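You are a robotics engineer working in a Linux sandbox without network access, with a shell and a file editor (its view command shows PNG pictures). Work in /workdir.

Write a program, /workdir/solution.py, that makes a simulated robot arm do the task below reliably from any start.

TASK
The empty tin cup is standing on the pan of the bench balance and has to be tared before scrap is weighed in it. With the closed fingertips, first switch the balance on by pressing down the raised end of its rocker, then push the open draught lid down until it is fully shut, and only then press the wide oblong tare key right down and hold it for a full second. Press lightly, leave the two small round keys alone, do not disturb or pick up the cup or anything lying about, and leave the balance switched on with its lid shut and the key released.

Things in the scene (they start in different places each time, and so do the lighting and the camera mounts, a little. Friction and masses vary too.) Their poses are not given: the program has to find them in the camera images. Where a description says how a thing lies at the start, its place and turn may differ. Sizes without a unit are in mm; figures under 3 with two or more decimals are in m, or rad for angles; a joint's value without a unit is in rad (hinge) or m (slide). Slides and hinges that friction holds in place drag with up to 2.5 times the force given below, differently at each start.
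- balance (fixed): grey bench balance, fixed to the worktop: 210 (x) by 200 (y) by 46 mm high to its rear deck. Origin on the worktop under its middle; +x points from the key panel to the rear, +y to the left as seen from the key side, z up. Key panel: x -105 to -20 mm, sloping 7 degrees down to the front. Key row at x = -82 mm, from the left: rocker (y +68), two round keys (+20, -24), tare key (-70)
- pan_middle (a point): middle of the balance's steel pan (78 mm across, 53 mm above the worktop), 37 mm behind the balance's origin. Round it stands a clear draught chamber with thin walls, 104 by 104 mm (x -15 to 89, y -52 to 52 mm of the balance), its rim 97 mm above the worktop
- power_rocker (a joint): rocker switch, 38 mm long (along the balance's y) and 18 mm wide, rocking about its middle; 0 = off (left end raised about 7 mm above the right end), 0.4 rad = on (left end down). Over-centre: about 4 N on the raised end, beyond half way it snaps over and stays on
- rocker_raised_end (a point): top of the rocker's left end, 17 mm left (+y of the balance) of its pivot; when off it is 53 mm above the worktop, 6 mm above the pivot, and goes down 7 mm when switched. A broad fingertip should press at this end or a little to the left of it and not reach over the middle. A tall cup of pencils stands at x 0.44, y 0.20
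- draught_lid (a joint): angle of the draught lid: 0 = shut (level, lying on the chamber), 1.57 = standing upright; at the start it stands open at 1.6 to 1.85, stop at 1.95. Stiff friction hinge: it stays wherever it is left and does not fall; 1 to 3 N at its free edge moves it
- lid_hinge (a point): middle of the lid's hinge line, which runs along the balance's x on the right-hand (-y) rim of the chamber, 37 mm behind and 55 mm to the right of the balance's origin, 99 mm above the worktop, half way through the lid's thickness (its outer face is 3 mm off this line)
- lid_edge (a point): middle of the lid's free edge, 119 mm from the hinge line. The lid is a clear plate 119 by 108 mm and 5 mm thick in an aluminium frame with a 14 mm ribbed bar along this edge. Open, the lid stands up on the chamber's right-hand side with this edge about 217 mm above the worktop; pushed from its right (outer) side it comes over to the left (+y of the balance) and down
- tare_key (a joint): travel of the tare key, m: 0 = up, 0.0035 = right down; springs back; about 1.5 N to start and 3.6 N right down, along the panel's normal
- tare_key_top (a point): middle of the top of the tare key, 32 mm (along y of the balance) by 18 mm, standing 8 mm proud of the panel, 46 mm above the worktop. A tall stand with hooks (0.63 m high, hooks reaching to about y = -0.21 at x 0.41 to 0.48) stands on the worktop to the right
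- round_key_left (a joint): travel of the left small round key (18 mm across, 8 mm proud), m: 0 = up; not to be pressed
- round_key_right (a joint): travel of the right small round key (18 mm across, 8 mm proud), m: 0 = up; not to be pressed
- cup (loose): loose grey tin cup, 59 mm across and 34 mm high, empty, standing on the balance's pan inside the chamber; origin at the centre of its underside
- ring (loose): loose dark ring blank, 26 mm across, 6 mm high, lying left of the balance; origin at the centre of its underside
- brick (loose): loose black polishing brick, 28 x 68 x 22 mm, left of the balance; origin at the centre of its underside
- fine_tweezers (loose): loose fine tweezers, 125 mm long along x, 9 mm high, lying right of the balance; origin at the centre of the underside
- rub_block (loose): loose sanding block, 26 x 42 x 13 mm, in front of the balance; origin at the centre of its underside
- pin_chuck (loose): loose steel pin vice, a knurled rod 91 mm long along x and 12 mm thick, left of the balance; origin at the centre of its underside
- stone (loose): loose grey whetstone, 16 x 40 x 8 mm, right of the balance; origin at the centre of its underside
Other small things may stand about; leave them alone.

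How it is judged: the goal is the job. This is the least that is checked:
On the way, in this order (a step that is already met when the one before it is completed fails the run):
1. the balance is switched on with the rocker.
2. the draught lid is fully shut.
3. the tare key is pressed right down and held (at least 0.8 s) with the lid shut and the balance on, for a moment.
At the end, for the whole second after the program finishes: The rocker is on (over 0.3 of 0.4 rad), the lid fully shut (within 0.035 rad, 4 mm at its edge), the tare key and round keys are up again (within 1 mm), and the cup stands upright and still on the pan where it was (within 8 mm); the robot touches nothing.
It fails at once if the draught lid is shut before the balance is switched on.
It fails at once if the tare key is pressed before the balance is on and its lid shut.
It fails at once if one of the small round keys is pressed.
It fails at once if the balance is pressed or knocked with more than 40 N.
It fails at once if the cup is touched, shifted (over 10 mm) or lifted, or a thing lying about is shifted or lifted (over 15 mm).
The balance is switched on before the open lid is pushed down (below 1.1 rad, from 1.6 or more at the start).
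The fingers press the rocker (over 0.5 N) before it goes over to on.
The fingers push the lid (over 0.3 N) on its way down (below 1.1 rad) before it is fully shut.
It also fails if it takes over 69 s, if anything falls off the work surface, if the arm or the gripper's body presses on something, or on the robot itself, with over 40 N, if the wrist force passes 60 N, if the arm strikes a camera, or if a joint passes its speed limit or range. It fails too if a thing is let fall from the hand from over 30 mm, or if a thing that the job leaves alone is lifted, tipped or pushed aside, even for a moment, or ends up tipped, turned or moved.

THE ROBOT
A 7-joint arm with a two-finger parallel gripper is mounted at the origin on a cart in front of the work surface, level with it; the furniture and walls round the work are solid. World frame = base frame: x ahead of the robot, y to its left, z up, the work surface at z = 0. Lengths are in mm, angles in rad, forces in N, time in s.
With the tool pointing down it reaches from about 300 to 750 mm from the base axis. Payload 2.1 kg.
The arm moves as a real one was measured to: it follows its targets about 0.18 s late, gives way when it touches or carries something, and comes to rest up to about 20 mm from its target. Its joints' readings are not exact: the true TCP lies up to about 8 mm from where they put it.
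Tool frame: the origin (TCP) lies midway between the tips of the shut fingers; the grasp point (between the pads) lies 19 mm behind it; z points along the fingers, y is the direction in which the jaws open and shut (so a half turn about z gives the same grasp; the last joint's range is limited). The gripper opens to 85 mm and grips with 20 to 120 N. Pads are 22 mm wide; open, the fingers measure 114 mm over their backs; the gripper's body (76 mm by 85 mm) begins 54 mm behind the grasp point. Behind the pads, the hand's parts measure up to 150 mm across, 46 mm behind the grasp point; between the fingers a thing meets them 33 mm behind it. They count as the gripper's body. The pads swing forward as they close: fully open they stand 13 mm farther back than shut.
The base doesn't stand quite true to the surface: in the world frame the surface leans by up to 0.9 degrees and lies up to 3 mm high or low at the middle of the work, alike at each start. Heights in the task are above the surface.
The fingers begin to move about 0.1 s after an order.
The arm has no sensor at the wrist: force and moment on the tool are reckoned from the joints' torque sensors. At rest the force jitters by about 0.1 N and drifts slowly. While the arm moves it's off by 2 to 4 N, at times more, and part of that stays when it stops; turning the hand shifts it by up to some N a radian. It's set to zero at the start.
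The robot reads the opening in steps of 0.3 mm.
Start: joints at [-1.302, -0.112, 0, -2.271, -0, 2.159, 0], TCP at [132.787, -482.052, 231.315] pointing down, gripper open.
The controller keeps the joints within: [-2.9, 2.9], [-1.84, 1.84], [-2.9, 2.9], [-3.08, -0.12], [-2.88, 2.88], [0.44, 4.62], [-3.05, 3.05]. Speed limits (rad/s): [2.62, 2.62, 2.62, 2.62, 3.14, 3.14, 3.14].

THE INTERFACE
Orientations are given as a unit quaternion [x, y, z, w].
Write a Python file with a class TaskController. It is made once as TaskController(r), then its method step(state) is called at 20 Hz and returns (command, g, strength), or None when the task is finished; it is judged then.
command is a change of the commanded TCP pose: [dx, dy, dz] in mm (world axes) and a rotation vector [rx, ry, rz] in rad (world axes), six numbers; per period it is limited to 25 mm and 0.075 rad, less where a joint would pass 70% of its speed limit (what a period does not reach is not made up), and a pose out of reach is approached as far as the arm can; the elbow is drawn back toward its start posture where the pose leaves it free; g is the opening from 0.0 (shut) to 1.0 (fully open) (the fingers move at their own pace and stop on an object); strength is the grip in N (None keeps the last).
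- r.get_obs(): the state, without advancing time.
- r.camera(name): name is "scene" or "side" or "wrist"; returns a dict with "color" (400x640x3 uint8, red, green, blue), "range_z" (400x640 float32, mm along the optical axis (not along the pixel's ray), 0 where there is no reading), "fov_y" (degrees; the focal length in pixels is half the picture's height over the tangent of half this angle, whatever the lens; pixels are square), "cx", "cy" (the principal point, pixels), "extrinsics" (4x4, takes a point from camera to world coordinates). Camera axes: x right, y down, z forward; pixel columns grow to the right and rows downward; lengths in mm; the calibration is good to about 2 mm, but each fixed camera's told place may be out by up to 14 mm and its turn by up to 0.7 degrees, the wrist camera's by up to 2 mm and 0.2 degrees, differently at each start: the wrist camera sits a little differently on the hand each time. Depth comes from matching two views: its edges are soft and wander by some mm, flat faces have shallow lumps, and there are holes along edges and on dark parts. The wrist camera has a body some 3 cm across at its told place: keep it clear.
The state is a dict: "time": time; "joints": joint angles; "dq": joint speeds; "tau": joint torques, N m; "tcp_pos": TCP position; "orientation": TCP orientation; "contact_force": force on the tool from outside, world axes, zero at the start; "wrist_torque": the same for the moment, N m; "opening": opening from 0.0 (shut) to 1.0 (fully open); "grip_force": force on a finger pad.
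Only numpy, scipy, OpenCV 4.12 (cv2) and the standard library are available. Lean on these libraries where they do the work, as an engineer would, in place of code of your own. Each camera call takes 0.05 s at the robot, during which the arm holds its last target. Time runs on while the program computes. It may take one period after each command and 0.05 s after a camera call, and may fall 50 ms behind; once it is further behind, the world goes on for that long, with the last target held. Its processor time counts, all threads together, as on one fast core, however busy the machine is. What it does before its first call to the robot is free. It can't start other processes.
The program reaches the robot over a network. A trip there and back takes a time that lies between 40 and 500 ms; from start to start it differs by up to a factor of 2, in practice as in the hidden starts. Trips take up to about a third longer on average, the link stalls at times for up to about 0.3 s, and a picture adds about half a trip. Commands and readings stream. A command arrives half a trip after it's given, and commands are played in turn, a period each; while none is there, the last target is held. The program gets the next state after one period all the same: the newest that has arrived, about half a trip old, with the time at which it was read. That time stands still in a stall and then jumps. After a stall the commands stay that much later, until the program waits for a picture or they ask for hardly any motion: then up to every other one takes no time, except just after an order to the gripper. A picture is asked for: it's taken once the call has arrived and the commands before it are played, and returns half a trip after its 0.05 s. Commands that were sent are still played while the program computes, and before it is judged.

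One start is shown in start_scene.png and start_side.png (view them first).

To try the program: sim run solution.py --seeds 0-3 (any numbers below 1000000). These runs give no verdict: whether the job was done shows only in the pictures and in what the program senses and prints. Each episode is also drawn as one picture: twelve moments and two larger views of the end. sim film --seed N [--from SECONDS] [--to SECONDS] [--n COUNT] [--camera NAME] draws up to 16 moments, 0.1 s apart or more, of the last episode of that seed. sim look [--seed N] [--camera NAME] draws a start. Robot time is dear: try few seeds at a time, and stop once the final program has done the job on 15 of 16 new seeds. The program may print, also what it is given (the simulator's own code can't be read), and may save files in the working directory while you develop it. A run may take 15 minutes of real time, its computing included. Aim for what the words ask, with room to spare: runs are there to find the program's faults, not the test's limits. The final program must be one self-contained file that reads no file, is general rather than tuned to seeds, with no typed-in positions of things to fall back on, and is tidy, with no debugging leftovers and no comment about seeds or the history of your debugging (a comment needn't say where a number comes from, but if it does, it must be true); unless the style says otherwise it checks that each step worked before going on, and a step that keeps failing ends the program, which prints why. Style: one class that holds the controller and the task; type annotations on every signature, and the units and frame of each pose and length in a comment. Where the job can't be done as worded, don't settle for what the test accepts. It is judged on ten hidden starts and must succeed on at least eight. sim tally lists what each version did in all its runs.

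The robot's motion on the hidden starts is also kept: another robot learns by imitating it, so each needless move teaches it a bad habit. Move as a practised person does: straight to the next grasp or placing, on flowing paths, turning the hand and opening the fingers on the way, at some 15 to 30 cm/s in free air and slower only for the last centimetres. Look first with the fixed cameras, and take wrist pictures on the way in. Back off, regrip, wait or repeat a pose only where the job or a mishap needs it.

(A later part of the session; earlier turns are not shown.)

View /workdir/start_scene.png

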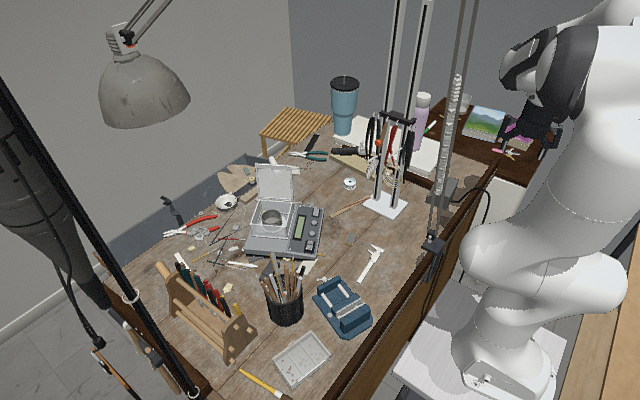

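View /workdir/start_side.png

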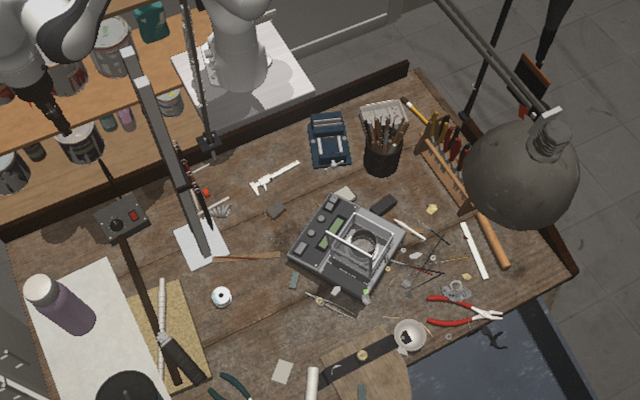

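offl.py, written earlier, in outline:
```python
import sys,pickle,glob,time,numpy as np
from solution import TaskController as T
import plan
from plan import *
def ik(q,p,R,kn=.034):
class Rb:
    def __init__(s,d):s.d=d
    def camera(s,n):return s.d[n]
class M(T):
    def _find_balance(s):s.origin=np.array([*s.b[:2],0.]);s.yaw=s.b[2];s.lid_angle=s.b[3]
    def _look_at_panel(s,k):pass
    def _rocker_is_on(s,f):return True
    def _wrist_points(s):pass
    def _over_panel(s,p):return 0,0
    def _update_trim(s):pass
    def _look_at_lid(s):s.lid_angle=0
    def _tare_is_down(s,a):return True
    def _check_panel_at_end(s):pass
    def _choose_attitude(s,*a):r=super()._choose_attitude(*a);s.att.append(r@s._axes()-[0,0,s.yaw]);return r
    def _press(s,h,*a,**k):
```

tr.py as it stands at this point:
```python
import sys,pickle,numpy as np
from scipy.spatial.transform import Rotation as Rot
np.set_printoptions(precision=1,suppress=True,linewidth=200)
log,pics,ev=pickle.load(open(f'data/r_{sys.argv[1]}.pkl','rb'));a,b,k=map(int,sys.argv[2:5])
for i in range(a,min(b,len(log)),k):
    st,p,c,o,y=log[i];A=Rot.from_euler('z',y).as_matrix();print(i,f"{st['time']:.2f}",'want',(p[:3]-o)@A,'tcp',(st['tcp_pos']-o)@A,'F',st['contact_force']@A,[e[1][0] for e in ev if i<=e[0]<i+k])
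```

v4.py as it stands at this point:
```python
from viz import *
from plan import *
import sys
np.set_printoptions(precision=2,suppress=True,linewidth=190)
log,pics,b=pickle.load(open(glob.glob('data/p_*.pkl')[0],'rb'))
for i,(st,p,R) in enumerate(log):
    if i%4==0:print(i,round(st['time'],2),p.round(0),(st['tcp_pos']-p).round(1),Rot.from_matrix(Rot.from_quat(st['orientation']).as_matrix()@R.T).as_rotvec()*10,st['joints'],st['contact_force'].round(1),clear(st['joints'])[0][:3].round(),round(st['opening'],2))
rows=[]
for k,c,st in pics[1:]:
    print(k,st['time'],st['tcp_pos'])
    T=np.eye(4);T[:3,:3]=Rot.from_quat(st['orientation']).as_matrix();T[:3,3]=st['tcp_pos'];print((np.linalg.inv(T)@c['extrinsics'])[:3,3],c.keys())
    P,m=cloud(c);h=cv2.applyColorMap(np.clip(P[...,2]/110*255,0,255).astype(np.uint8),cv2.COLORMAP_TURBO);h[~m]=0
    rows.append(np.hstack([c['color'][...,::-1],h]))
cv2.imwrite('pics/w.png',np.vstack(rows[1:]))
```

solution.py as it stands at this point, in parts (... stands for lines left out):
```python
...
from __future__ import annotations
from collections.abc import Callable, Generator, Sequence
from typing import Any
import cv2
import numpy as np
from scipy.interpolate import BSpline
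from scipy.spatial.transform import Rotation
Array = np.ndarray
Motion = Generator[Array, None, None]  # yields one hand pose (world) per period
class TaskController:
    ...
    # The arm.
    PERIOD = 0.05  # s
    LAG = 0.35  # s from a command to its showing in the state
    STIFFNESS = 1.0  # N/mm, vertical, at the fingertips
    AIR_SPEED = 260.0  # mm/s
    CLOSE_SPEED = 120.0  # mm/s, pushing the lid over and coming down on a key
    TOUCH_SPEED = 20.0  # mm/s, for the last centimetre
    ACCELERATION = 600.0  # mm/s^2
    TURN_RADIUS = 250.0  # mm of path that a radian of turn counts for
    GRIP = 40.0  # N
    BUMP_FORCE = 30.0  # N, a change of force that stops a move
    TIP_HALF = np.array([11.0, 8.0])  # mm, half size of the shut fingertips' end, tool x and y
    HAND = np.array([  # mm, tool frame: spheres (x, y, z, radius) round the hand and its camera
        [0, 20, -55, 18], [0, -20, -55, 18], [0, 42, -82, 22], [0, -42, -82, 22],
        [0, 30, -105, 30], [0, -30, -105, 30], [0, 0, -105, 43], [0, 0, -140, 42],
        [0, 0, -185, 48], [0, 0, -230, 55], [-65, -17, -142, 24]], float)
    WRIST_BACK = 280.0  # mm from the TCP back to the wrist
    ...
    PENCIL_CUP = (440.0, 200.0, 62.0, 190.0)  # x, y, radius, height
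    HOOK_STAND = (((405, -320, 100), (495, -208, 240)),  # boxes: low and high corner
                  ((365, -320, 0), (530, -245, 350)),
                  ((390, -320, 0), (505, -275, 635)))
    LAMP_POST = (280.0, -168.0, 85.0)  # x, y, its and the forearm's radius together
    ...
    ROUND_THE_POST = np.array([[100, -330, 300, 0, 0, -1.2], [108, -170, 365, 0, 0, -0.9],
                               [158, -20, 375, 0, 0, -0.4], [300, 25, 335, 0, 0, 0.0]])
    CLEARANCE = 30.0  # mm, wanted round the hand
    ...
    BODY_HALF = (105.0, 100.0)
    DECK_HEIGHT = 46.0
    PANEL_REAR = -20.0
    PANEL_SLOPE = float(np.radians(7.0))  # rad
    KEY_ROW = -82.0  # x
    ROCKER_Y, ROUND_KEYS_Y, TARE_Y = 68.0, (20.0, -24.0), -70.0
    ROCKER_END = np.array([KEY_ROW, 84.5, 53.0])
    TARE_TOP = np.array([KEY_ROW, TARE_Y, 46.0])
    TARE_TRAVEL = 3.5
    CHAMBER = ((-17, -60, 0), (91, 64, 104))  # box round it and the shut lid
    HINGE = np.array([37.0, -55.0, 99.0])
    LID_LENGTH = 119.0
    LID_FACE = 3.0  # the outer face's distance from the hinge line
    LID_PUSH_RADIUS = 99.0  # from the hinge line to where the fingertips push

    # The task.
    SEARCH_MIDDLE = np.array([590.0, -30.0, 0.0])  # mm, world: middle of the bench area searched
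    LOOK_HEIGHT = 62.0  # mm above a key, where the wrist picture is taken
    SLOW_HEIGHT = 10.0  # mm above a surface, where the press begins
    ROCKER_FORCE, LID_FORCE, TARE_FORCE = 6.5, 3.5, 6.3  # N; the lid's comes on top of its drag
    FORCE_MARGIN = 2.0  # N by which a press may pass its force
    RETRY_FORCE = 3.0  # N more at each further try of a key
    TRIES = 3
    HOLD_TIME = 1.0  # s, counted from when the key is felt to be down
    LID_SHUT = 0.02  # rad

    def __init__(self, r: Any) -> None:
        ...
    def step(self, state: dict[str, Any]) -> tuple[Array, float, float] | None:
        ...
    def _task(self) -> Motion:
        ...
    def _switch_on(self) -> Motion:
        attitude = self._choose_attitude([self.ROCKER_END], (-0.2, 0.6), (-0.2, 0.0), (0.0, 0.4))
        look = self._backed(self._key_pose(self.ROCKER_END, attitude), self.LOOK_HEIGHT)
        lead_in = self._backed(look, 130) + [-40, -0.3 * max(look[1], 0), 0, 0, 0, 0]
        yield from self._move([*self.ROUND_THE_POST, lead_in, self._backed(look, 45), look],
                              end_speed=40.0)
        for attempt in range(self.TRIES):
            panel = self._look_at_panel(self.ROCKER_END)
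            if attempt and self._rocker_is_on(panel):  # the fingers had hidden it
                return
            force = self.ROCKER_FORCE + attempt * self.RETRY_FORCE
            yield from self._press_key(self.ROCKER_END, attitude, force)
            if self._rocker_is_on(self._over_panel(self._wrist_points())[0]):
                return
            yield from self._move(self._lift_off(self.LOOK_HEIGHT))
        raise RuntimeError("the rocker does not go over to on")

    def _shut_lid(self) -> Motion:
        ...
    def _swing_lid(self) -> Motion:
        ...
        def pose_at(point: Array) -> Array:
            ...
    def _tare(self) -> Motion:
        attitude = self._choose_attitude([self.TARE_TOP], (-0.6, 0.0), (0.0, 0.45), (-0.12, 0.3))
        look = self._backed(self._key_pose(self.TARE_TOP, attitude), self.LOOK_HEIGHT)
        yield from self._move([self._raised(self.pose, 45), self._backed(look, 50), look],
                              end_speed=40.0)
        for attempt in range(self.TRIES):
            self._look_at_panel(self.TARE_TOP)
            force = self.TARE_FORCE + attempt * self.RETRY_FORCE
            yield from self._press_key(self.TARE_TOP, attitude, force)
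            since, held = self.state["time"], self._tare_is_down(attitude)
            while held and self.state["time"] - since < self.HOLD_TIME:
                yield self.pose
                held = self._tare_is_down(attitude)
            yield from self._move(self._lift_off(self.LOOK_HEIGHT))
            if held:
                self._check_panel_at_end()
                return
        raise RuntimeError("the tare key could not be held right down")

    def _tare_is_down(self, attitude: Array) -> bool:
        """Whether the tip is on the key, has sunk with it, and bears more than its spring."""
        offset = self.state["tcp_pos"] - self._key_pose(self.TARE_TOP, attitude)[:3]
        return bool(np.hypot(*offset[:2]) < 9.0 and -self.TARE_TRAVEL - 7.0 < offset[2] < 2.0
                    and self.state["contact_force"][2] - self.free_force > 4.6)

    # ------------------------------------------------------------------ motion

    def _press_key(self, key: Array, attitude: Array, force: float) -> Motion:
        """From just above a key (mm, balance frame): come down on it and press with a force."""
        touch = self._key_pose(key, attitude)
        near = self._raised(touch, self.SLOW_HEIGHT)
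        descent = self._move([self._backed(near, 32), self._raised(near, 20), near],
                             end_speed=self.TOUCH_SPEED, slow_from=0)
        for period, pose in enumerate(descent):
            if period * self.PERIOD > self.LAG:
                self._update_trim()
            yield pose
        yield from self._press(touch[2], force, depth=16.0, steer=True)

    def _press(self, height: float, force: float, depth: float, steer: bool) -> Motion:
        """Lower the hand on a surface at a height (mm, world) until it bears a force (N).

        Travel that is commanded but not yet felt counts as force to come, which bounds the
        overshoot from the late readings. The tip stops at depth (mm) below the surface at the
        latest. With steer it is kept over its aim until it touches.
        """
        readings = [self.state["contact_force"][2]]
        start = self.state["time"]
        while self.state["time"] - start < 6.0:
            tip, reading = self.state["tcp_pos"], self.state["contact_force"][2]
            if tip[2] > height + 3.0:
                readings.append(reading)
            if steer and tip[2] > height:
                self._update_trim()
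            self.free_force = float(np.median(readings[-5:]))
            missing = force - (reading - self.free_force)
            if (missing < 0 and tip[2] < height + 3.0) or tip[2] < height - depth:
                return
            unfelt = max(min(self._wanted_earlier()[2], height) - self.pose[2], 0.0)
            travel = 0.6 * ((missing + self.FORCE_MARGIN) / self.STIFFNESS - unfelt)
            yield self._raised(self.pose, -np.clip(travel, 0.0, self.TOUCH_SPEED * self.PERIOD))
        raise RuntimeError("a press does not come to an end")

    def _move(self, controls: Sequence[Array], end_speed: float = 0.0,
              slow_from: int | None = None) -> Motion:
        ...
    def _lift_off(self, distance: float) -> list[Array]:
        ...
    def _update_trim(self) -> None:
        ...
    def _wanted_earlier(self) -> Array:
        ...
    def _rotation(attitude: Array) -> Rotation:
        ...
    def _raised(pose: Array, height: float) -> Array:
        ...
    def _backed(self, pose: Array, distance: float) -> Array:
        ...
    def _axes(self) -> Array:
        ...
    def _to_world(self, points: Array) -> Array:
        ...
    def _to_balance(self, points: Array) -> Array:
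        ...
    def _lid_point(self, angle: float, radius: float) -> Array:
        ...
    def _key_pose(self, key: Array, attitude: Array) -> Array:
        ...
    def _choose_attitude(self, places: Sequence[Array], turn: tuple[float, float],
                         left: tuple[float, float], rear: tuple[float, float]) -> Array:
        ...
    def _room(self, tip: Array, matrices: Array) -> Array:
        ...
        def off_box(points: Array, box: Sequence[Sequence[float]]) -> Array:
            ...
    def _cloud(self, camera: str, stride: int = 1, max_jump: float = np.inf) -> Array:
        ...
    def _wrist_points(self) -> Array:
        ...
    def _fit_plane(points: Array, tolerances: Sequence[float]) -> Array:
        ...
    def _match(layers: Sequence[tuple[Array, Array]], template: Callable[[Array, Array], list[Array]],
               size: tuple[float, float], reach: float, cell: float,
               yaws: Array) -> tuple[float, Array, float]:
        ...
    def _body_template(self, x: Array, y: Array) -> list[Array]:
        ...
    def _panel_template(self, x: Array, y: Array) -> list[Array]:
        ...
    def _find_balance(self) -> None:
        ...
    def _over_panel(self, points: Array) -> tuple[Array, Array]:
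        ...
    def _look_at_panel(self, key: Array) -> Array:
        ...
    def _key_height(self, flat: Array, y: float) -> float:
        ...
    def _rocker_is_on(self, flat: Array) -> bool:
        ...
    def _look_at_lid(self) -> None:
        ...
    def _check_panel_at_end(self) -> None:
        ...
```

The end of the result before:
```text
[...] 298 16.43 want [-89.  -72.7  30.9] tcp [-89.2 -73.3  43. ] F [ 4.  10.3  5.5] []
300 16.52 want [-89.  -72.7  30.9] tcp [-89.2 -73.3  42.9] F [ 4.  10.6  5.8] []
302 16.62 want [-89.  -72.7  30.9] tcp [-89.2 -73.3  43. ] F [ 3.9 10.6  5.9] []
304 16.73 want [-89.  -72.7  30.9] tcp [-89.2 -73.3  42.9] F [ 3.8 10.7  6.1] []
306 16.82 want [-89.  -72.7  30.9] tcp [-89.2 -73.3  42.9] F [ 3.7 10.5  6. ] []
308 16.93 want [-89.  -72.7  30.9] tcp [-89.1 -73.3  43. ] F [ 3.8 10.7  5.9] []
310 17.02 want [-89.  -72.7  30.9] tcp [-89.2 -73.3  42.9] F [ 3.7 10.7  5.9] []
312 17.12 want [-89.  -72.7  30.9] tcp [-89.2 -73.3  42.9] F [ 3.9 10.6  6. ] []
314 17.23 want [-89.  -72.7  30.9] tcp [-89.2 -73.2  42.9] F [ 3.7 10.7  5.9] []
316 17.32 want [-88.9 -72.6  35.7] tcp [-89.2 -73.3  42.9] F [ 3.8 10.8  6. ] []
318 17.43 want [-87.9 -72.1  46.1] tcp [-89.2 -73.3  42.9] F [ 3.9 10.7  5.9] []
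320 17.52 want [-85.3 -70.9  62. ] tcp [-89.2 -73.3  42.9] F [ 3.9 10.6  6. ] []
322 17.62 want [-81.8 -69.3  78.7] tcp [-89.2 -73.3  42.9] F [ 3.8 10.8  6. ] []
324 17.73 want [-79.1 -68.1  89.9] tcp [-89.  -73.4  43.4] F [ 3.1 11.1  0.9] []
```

```bash
cd /workdir; python3 - <<'E'
s=open('solution.py').read()
def rep(a,b):
    global s
    assert s.count(a)==1,(s.count(a),a)
    s=s.replace(a,b)
a=s.index("        readings = [self.state[\"contact_force\"][2]]");b=s.index("        raise RuntimeError(\"a press does")
s=s[:a]+"""        readings = [self.state["contact_force"][2]]
        start, speed = self.state["time"], self.TOUCH_SPEED
        while self.state["time"] - start < 6.0:
            tip, reading = self.state["tcp_pos"][2] - height, self.state["contact_force"][2]
            if tip > 1.0:
                readings.append(reading)
                if steer:
                    self._update_trim()
            # The reading's zero wanders while the arm brakes: follow it, but only so far.
            self.free_force = float(min(np.median(readings[-5:]), np.median(readings[:9]) + 2.0))
            felt = reading - self.free_force
            if tip < -depth or (felt > force and tip < 6.0):
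                return
            if felt > 2.5 and tip < 6.0:
                speed = self.PRESS_SPEED
            unfelt = max(min(self._wanted_earlier()[2], height) - self.pose[2], 0.0)
            travel = 0.6 * ((force + self.FORCE_MARGIN - felt) / self.STIFFNESS - unfelt)
            yield self._raised(self.pose, -np.clip(travel, 0.0, speed * self.PERIOD))
"""+s[b:]
rep("    ACCELERATION =","    PRESS_SPEED = 8.0  # mm/s, once the touch is felt\n    ACCELERATION =")
rep("= 6.5, 3.5, 6.3","= 8.0, 3.5, 6.3")
rep("""            force = self.ROCKER_FORCE + attempt * self.RETRY_FORCE
            yield from self._press_key(self.ROCKER_END, attitude, force)
""","""            force = self.ROCKER_FORCE + attempt * self.RETRY_FORCE
            depth = self.ROCKER_TRAVEL * (1 + attempt / 2)
            yield from self._press_key(self.ROCKER_END, attitude, force, depth)
""")
rep("    TARE_TRAVEL = 3.5","    ROCKER_TRAVEL, TARE_TRAVEL = 6.5, 3.5  # of the fingertip on them")
rep("self._press_key(self.TARE_TOP, attitude, force)","self._press_key(self.TARE_TOP, attitude, force, self.TARE_TRAVEL + 7.0)")
rep("attitude: Array, force: float) -> Motion:\n        \"\"\"From just above a key (mm, balance frame): come down on it and press with a force.",
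"attitude: Array, force: float, depth: float) -> Motion:\n        \"\"\"Come down on a key (mm, balance frame) and press it to a force (N) or a depth (mm).")
rep("force, depth=16.0, steer","force, depth, steer")
open('solution.py','w').write(s)
E
cat solution.py hook.py > dev.py; sim run dev.py --seeds 5-10
```

```text
seed 5: ran (19.05 s)
  peaks (forces smoothed over 0.04 s; joint_speed as a share of its limit): {'wrist_N': 11.97, 'joint_speed': 0.35}
  printed:
    [0 t=0.00] coarse [572.0, -36.0, 0.0] 0.027 1.623
    [0 t=0.00] att [0.0, 0.0, -0.0] room 37.0
    [85 t=4.63] panel [577.8, -33.9, 4.8] 0.087 score 0.717 shift [6.0, -3.0] h [12.2, 7.8, 6.7, 6.7, 7.1]
    [96 t=5.45] press 58.707
    [125 t=6.90] pressed F 3.821 dz -7.518 xyerr [-1.5, 0.6, 5.1] trim [6.7, -0.8, 0.0]
    [125 t=6.90] rocker 11.989
    [125 t=6.90] att [-0.06, -0.0, 0.0] room 33.0
    [196 t=10.67] press 106.82
    [218 t=11.77] pressed F 3.851 dz -0.758 xyerr [9.6, -3.0, 7.3] trim [6.7, -0.8, 0.0]
    [218 t=11.77] lid 0.002
    [218 t=11.77] att [-0.06, 0.09, 0.0] room 32.0
    [240 t=13.10] panel [570.7, -39.1, 3.6] 0.087 score 0.834 shift [-7.5, -4.5] h [7.8, 12.5, 6.8, 6.9, 6.8]
    [253 t=13.97] press 51.629
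    [290 t=15.82] pressed F 6.414 dz -4.079 xyerr [-0.1, -1.2, 9.0] trim [-0.9, -5.1, 0.0]
    Done: balance on, lid shut, tare key held and released.
    id 1109.49
seed 6: ran (20.8 s)
  peaks (forces smoothed over 0.04 s; joint_speed as a share of its limit): {'wrist_N': 9.93, 'joint_speed': 0.35}
  printed:
    [0 t=0.00] coarse [614.0, -44.0, 0.0] 0.24 1.818
    [0 t=0.00] att [0.0, 0.0, 0.0] room 56.0
    [88 t=4.74] panel [611.5, -52.9, 7.5] 0.27 score 0.758 shift [-4.5, -10.5] h [12.2, 7.6, 6.9, 6.8, 6.9]
    [99 t=5.53] press 61.359
    [129 t=7.04] pressed F 1.363 dz -6.958 xyerr [-0.3, 0.8, 7.6] trim [3.7, -2.1, 0.0]
    [129 t=7.04] rocker 12.206
    [129 t=7.04] att [-0.11, 0.0, 0.0] room 32.0
    [205 t=11.04] press 109.5
    [246 t=13.09] pressed F 3.522 dz -2.987 xyerr [8.1, -5.4, 11.6] trim [3.7, -2.1, 0.0]
    [246 t=13.09] lid 0.002
    [246 t=13.09] att [-0.17, 0.04, 0.0] room 33.0
    [268 t=14.53] panel [605.1, -57.8, 6.6] 0.27 score 0.855 shift [-7.5, -3.0] h [7.7, 12.3, 6.8, 6.6, 7.0]
    [281 t=15.38] press 55.034
    [324 t=17.54] pressed F 6.318 dz -7.073 xyerr [0.4, -0.6, 10.3] trim [-0.1, -4.9, 0.0]
    Done: balance on, lid shut, tare key held and released.
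    id 1084.78
seed 7: ran (19.76 s, 0.05 s of it while the program computed)
  peaks (forces smoothed over 0.04 s; joint_speed as a share of its limit): {'wrist_N': 10.57, 'joint_speed': 0.35}
  printed:
    [0 t=0.00] coarse [572.0, -60.0, 0.0] -0.04 1.682
    [0 t=0.00] att [0.0, 0.0, 0.0] room 56.0
    [85 t=4.68] panel [589.9, -62.8, 6.6] -0.01 score 0.639 shift [18.0, -4.5] h [nan, 7.3, 6.7, 6.9, 7.0]
    [97 t=5.50] press 60.502
    [127 t=7.00] pressed F 1.906 dz -6.881 xyerr [1.7, 1.0, 6.2] trim [9.6, -1.0, 0.0]
    [127 t=7.00] rocker 12.218
    [127 t=7.00] att [-0.17, -0.0, 0.0] room 30.0
    [200 t=10.88] press 108.643
    [226 t=12.18] pressed F 5.278 dz -1.834 xyerr [10.8, 1.1, 10.2] trim [9.6, -1.0, 0.0]
    [226 t=12.18] lid 0.002
    [226 t=12.18] att [-0.17, 0.09, 0.0] room 30.0
    [248 t=13.76] panel [582.3, -67.2, 5.4] -0.01 score 0.838 shift [-7.5, -4.5] h [7.8, 12.3, 6.9, 6.9, 6.8]
    [261 t=14.63] press 54.307
    [299 t=16.53] pressed F 6.534 dz -6.104 xyerr [0.5, -0.6, 9.9] trim [-0.9, -4.8, 0.0]
    Done: balance on, lid shut, tare key held and released.
    id 1084.90
seed 8: ran (19.96 s, 0.09 s of it while the program computed)
  peaks (forces smoothed over 0.04 s; joint_speed as a share of its limit): {'wrist_N': 9.0, 'joint_speed': 0.41}
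  printed:
    [0 t=0.00] coarse [614.0, 42.0, 0.0] 0.373 1.794
    [0 t=0.00] att [0.2, 0.25, -0.2] room 30.0
    [90 t=4.90] panel [617.9, 52.6, 5.0] 0.403 score 0.691 shift [7.5, 6.0] h [12.6, 7.8, 6.4, 6.8, 7.1]
    [102 t=5.88] press 62.489
    [136 t=7.57] pressed F 2.728 dz -6.594 xyerr [-1.0, -0.8, 9.6] trim [1.2, 0.4, 0.0]
    [136 t=7.57] rocker 12.557
    [136 t=7.57] att [0.0, 0.0, 0.0] room 47.0
    [212 t=11.55] press 107.014
    [232 t=12.56] pressed F 5.622 dz -0.944 xyerr [4.3, -0.6, 5.9] trim [1.2, 0.4, 0.0]
    [232 t=12.56] lid -0.001
    [232 t=12.56] att [0.0, -0.02, 0.0] room 51.0
    [255 t=13.89] panel [612.9, 48.9, 6.3] 0.403 score 0.826 shift [-6.0, -1.5] h [7.4, 12.2, 6.8, 6.7, 6.7]
    [267 t=14.67] press 53.031
    [308 t=16.71] pressed F 6.546 dz -5.926 xyerr [-0.0, 0.4, 11.7] trim [2.3, 0.9, 0.0]
    Done: balance on, lid shut, tare key held and released.
    id 1111.45
seed 9: ran (19.31 s)
  peaks (forces smoothed over 0.04 s; joint_speed as a share of its limit): {'wrist_N': 10.45, 'joint_speed': 0.34}
  printed:
    [0 t=0.00] coarse [560.0, -88.0, 0.0] 0.213 1.787
    [0 t=0.00] att [0.0, 0.0, 0.0] room 56.0
    [85 t=4.58] panel [575.5, -95.9, 6.1] 0.243 score 0.682 shift [13.5, -13.5] h [12.2, 7.4, 6.8, 6.8, 7.3]
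    [97 t=5.38] press 59.988
    [127 t=6.88] pressed F -0.172 dz -6.815 xyerr [1.5, 0.9, 6.2] trim [9.1, -2.4, 0.0]
    [127 t=6.88] rocker 12.312
    [127 t=6.88] att [-0.28, -0.0, -0.0] room 29.0
    [203 t=10.88] press 108.129
    [225 t=11.97] pressed F 6.134 dz -0.518 xyerr [11.1, -3.8, 7.6] trim [9.1, -2.4, 0.0]
    [225 t=11.97] lid 0.003
    [225 t=11.97] att [-0.22, 0.25, -0.0] room 21.0
    [247 t=13.28] panel [568.9, -100.7, 5.0] 0.243 score 0.777 shift [-7.5, -3.0] h [7.8, 12.5, 7.0, 6.8, 6.9]
    [260 t=14.12] press 55.847
    [299 t=16.07] pressed F 6.435 dz -6.455 xyerr [0.9, 1.1, 9.1] trim [-0.7, -4.1, 0.0]
    Done: balance on, lid shut, tare key held and released.
    id 1102.37
seed 10: ran (19.23 s, 0.07 s of it while the program computed)
  peaks (forces smoothed over 0.04 s; joint_speed as a share of its limit): {'wrist_N': 8.33, 'joint_speed': 0.41}
  printed:
    [0 t=0.00] coarse [578.0, 26.0, 0.0] -0.427 1.726
    [0 t=0.00] att [-0.0, 0.35, -0.2] room 25.0
    [94 t=5.06] panel [590.7, 10.8, 1.7] -0.367 score 0.455 shift [18.0, -13.5] h [nan, nan, 6.7, 6.4, 6.8]
    [106 t=5.92] press 59.507
    [136 t=7.42] pressed F 12.426 dz -6.784 xyerr [0.8, -1.3, 6.0] trim [1.2, 0.3, 0.0]
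    [136 t=7.42] rocker 12.885
    [136 t=7.42] att [0.0, 0.0, 0.0] room 35.0
    [211 t=11.33] press 103.729
    [226 t=12.09] pressed F 6.613 dz 2.217 xyerr [-4.3, -4.9, 7.1] trim [1.2, 0.3, 0.0]
    [226 t=12.09] lid 0.002
    [226 t=12.09] att [-0.0, -0.01, 0.0] room 51.0
    [249 t=13.40] panel [586.0, 11.3, 4.1] -0.382 score 0.834 shift [-4.5, 0.0] h [7.6, 12.6, 6.8, 6.8, 7.1]
    [261 t=14.28] press 50.85
    [297 t=16.07] pressed F 6.406 dz -3.399 xyerr [-1.1, 0.8, 10.7] trim [2.6, -3.5, 0.0]
    Done: balance on, lid shut, tare key held and released.
    id 1099.04
seed 5 drawn, picture: /workdir/pics/film_26_5.png
seed 6 drawn, picture: /workdir/pics/film_26_6.png
seed 7 drawn, picture: /workdir/pics/film_26_7.png
seed 8 drawn, picture: /workdir/pics/film_26_8.png
seed 9 drawn, picture: /workdir/pics/film_26_9.png
seed 10 drawn, picture: /workdir/pics/film_26_10.png
6 run
```

```bash
cd /workdir; cat > chk.py <<'E'
from offl import *
import cv2,os
fs=sorted(glob.glob('data/r_*.pkl'),key=os.path.getmtime)[-int(sys.argv[1]):]
im=np.full((300*((len(fs)+3)//4),1600,3),255,np.uint8)
for n,f in enumerate(fs):
    log,pics,ev=pickle.load(open(f,'rb'));c=T(None);c.ph=2;m=[]
    for st,p,cm,o,y in log:
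        c.origin,c.yaw=o,y;q=st['joints'];m.append(np.r_[clear(q)[0],more(c,q)])
    m=np.array(m).min(0)
    k=[e[0] for e in ev if e[1][0]=='press'][-1];h=[e[1][1] for e in ev if e[1][0]=='press'][-1]
    z=np.array([l[0]['tcp_pos'][2]-h for l in log[k:]]);F=np.array([l[0]['contact_force'][2] for l in log[k:]]);t=np.array([l[0]['time'] for l in log[k:]])
    dn=t[z<z.min()+.3]
    print(f,'pole,stand,shelf,self,lamp,cup,hook,-,chamber',m.round(),'bottomed s',round(np.ptp(dn),2),'T',round(t[-1],1))
    ox,oy=n%4*400,n//4*300;F0=np.median(F[(z>1)&(z<8)&(t<dn[0])])
    for a in range(0,10,2):cv2.line(im,(ox,oy+240-a*25),(ox+390,oy+240-a*25),(220,)*3)
    for a in range(-10,6):cv2.line(im,(ox+120-a*25,oy+10),(ox+120-a*25,oy+290),(220,)*3 if a else (120,)*3)
    s=(z<4.5)&(t<=dn[-1]);P=np.c_[ox+120-z[s]*25,oy+240-(F[s]-F0)*25].astype(np.int32);cv2.polylines(im,[P],False,(200,0,0),2);cv2.putText(im,f[7:14],(ox+5,oy+20),0,.5,0)
cv2.imwrite('pics/w.png',im)
E
python3 chk.py 8; sim film --seed 9 --from 8.5 --to 17 --n 12 --camera side;  sim film --seed 10 --from 4 --to 13 --n 12 --camera wrist
```

View /workdir/pics/w.png

```text
data/r_1110.26.pkl pole,stand,shelf,self,lamp,cup,hook,-,chamber [34. 27. 26. 96. 87. 40. 30. 99. 29.] bottomed s 1.54 T 17.8
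data/r_1084.59.pkl pole,stand,shelf,self,lamp,cup,hook,-,chamber [40. 69. 26. 96. 80. 30. 71. 99. 33.] bottomed s 1.55 T 20.0
data/r_1109.49.pkl pole,stand,shelf,self,lamp,cup,hook,-,chamber [ 40.  28.  26.  96. 108.  34.  30.  99.  32.] bottomed s 1.55 T 17.5
data/r_1084.90.pkl pole,stand,shelf,self,lamp,cup,hook,-,chamber [39. 16. 26. 96. 91. 53. 18. 99. 29.] bottomed s 1.66 T 18.2
data/r_1084.78.pkl pole,stand,shelf,self,lamp,cup,hook,-,chamber [20. 44. 26. 96. 95. 67. 39. 99. 30.] bottomed s 1.7 T 19.2
data/r_1111.45.pkl pole,stand,shelf,self,lamp,cup,hook,-,chamber [ 31. 125.  26.  97.  36.  20. 122.  99.  19.] bottomed s 2.1 T 18.4
data/r_1099.04.pkl pole,stand,shelf,self,lamp,cup,hook,-,chamber [40. 82. 26. 96. 50. 31. 85. 99. 17.] bottomed s 2.0 T 17.7
data/r_1102.37.pkl pole,stand,shelf,self,lamp,cup,hook,-,chamber [ 32.   6.  26.  96. 121.  98.   6.  99.  17.] bottomed s 1.75 T 17.8
picture: /workdir/pics/part_0_9.png
picture: /workdir/pics/part_1_10.png
```

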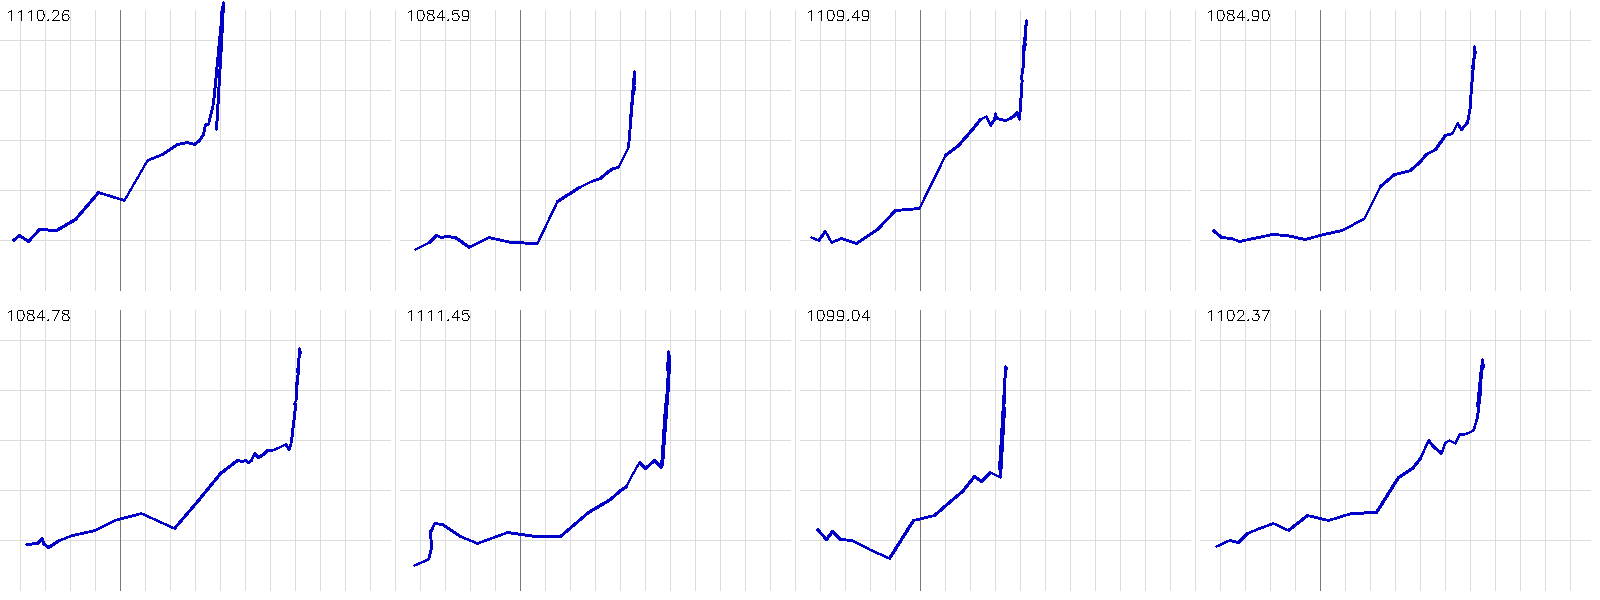

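View /workdir/pics/part_0_9.png

View /workdir/pics/part_1_10.png

```bash
cd /workdir; cat > v8.py <<'E'
from offl import *
log,pics,ev=pickle.load(open('data/r_1102.37.pkl','rb'));c=T(None);c.ph=2
for i,(st,p,cm,o,y) in enumerate(log):
    c.origin,c.yaw=o,y;q=st['joints'];h=more(c,q)[1]
    if h<18 and i%3==0:
        F=frames(q);H=T.HAND;P=H[:,:3]@F[-1][:3,:3].T+F[-1][:3,3];D=np.array([box(P,*b)-H[:,3] for b in T.HOOK_STAND]);k=np.unravel_index(D.argmin(),D.shape);print(i,round(h),k,P[k[1]].round(),c._to_balance(st['tcp_pos']).round(),st['contact_force'])
E
python3 v8.py; python3 tr.py 1102.37 145 206 3
```

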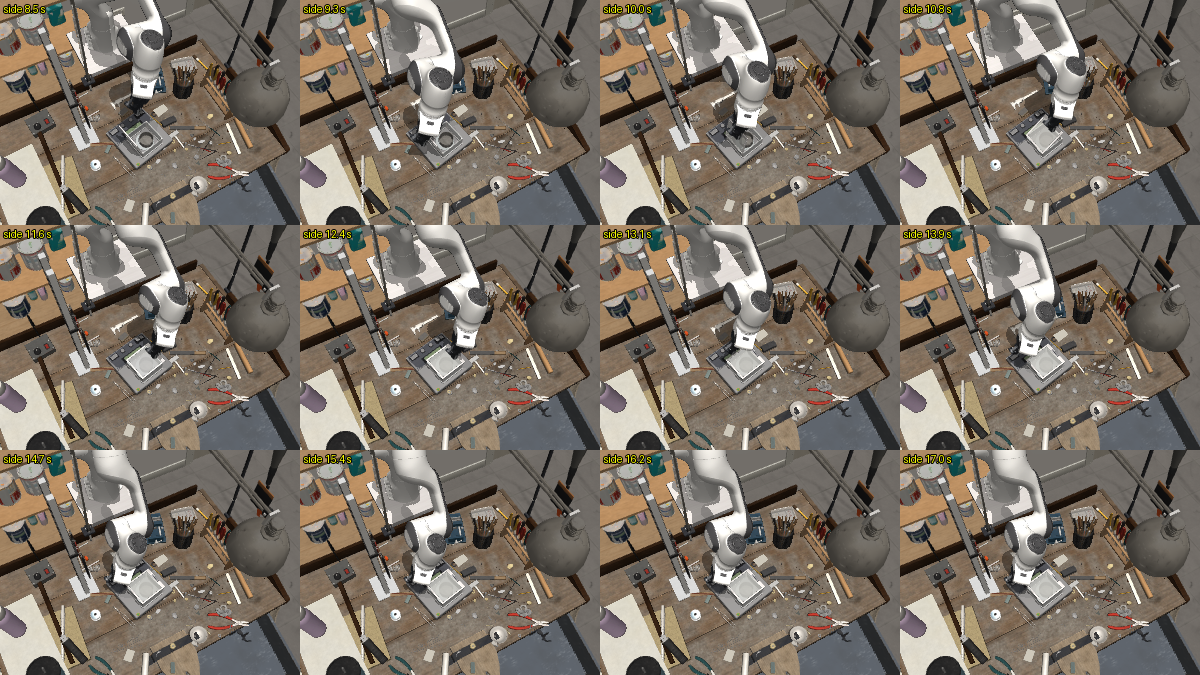

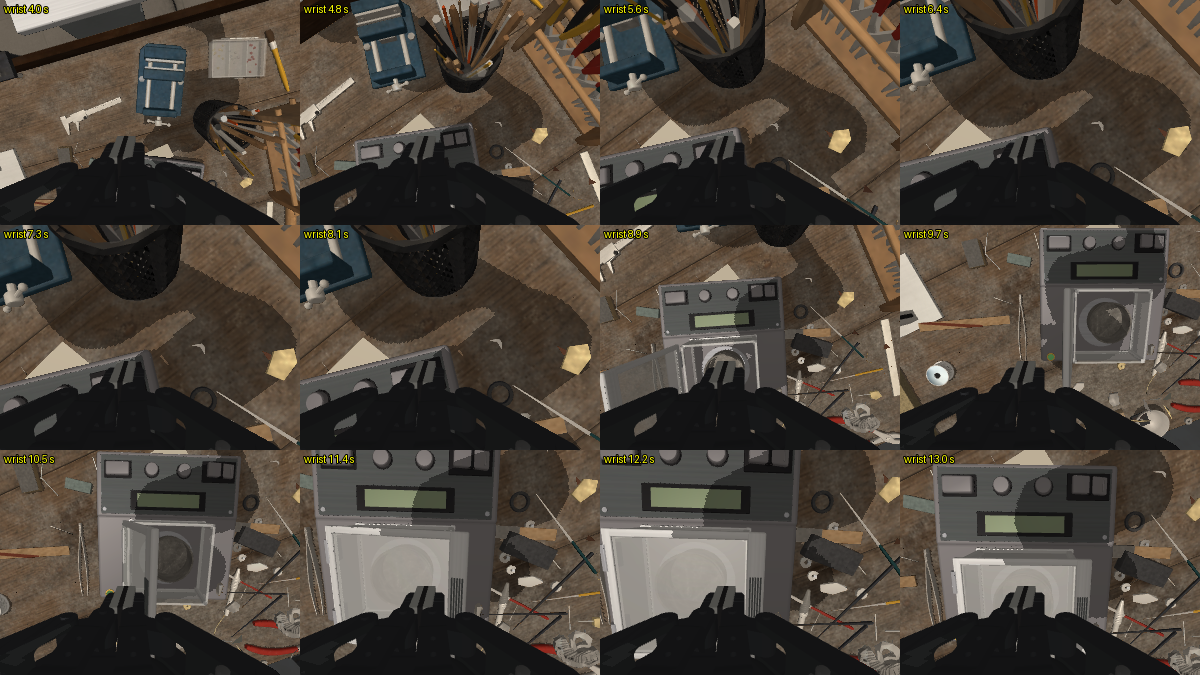

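```text
261 17 (np.int64(0), np.int64(6)) [ 532. -161.  183.] [-77. -72.  79.] [-2.14  4.09 -3.04]
264 11 (np.int64(0), np.int64(6)) [ 527. -165.  167.] [-83. -74.  63.] [-0.56  3.7  -4.98]
267 10 (np.int64(0), np.int64(0)) [ 520. -197.  117.] [-85. -73.  56.] [-0.95  2.01 -4.  ]
270 9 (np.int64(0), np.int64(0)) [ 519. -196.  115.] [-85. -73.  54.] [-0.82  2.07 -3.03]
273 8 (np.int64(0), np.int64(0)) [ 518. -196.  114.] [-86. -73.  53.] [-0.98  2.35 -2.28]
276 7 (np.int64(0), np.int64(0)) [ 517. -197.  112.] [-88. -73.  51.] [-1.31  2.89 -2.15]
279 6 (np.int64(0), np.int64(0)) [ 516. -197.  109.] [-89. -73.  48.] [-1.7   4.48 -0.47]
282 6 (np.int64(0), np.int64(0)) [ 517. -197.  108.] [-88. -73.  47.] [-1.79  4.07  1.04]
285 6 (np.int64(0), np.int64(0)) [ 517. -197.  107.] [-88. -73.  46.] [-2.    4.35  0.95]
288 6 (np.int64(0), np.int64(0)) [ 517. -197.  106.] [-88. -73.  45.] [-1.81  4.07  1.28]
291 6 (np.int64(0), np.int64(0)) [ 517. -197.  106.] [-88. -73.  45.] [-1.63  4.41  1.41]
294 6 (np.int64(0), np.int64(0)) [ 517. -197.  106.] [-88. -73.  44.] [-1.77  4.98  3.17]
297 6 (np.int64(0), np.int64(0)) [ 517. -197.  106.] [-88. -73.  44.] [-1.96  4.81  3.35]
300 6 (np.int64(0), np.int64(0)) [ 517. -197.  106.] [-88. -73.  44.] [-2.    4.94  3.9 ]
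303 6 (np.int64(0), np.int64(0)) [ 517. -197.  106.] [-88. -73.  44.] [-2.25  5.16  4.07]
306 6 (np.int64(0), np.int64(0)) [ 517. -197.  106.] [-88. -73.  44.] [-2.48  5.04  4.26]
309 6 (np.int64(0), np.int64(0)) [ 517. -197.  106.] [-88. -73.  44.] [-2.55  5.08  3.96]
312 6 (np.int64(0), np.int64(0)) [ 517. -197.  106.] [-88. -73.  44.] [-2.38  4.94  3.92]
315 6 (np.int64(0), np.int64(0)) [ 517. -197.  106.] [-88. -73.  44.] [-2.34  5.04  4.09]
318 6 (np.int64(0), np.int64(0)) [ 517. -197.  106.] [-88. -73.  44.] [-2.41  4.96  4.02]
321 6 (np.int64(0), np.int64(0)) [ 517. -197.  106.] [-88. -73.  44.] [-2.36  5.17  4.06]
324 6 (np.int64(0), np.int64(0)) [ 517. -197.  106.] [-88. -73.  44.] [-2.27  5.01  3.91]
327 6 (np.int64(0), np.int64(0)) [ 517. -197.  106.] [-88. -73.  45.] [-2.67  4.95  2.4 ]
330 7 (np.int64(0), np.int64(0)) [ 517. -197.  109.] [-88. -73.  48.] [-3.28  3.91 -2.37]
333 10 (np.int64(0), np.int64(0)) [ 520. -196.  126.] [-84. -73.  64.] [-2.83  3.53 -0.9 ]
145 7.98 want [-34.5  22.5 206.2] tcp [-56.9  59.2 136. ] F [-2.4  4.3 -2.5] []
148 8.12 want [-17.8  -0.5 229.3] tcp [-45.5  44.4 168. ] F [-3.2  3.8 -2.5] []
151 8.28 want [ -0.6 -28.4 247.6] tcp [-31.8  25.4 197.5] F [-2.1  4.8 -3.7] []
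154 8.43 want [ 15.3 -60.7 256.5] tcp [-19.3   5.8 222.5] F [-3.6  5.6 -3.6] []
157 8.57 want [ 27.8 -92.5 253.6] tcp [ -3.7 -18.4 243.9] F [-2.2  7.3 -2.5] []
160 8.73 want [  34.1 -112.1  241.8] tcp [ 13.8 -48.2 256. ] F [-1.3  6.7 -0.8] []
163 8.88 want [  36.6 -120.   222.6] tcp [ 27.5 -80.8 255. ] F [ 0.4  5.  -2. ] []
166 9.03 want [  37.  -117.2  204. ] tcp [  33.5 -107.5  242.1] F [-2.   3.8 -3. ] []
169 9.18 want [  37.  -107.5  199.8] tcp [  36.9 -119.   222.4] F [-1.9  3.6  0.9] []
172 9.33 want [ 37.  -90.3 203.2] tcp [  41.1 -119.4  202.5] F [-1.9  5.6 -2.8] []
175 9.48 want [ 37.  -72.5 204.1] tcp [  44.4 -114.2  193.6] F [-1.5  2.6 -2.7] []
178 9.63 want [ 37.  -54.8 201.8] tcp [  49.5 -102.7  194.6] F [-4.2  0.3 -2.2] []
181 9.78 want [ 37.  -37.6 197.1] tcp [ 51.1 -88.  196.4] F [-4.6  1.1 -1.2] []
184 9.93 want [ 37.  -21.  190.5] tcp [ 51.8 -71.  195.9] F [-1.6  1.6 -2.9] []
187 10.08 want [ 37.   -5.6 181.5] tcp [ 52.5 -51.  192.3] F [-1.3  1.  -3.6] []
190 10.23 want [ 37.    7.9 169.9] tcp [ 53.3 -34.2 186.3] F [-1.2  1.5 -1.9] []
193 10.38 want [ 37.   19.1 156.1] tcp [ 53.6 -18.9 178.2] F [-0.3  0.6 -2.4] []
196 10.53 want [ 37.   27.6 140.3] tcp [ 53.3  -5.  168.2] F [-0.7  2.2 -2.2] []
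199 10.68 want [ 37.   33.2 123.5] tcp [ 51.6   7.6 157.4] F [-0.3  1.6 -1.2] []
202 10.83 want [ 37.   35.5 114.2] tcp [ 49.6  17.7 145.7] F [-0.2  2.8  0.4] ['press']
205 10.98 want [ 37.   35.5 111.2] tcp [ 48.7  25.2 131.1] F [-0.2  3.4  0.1] []
```

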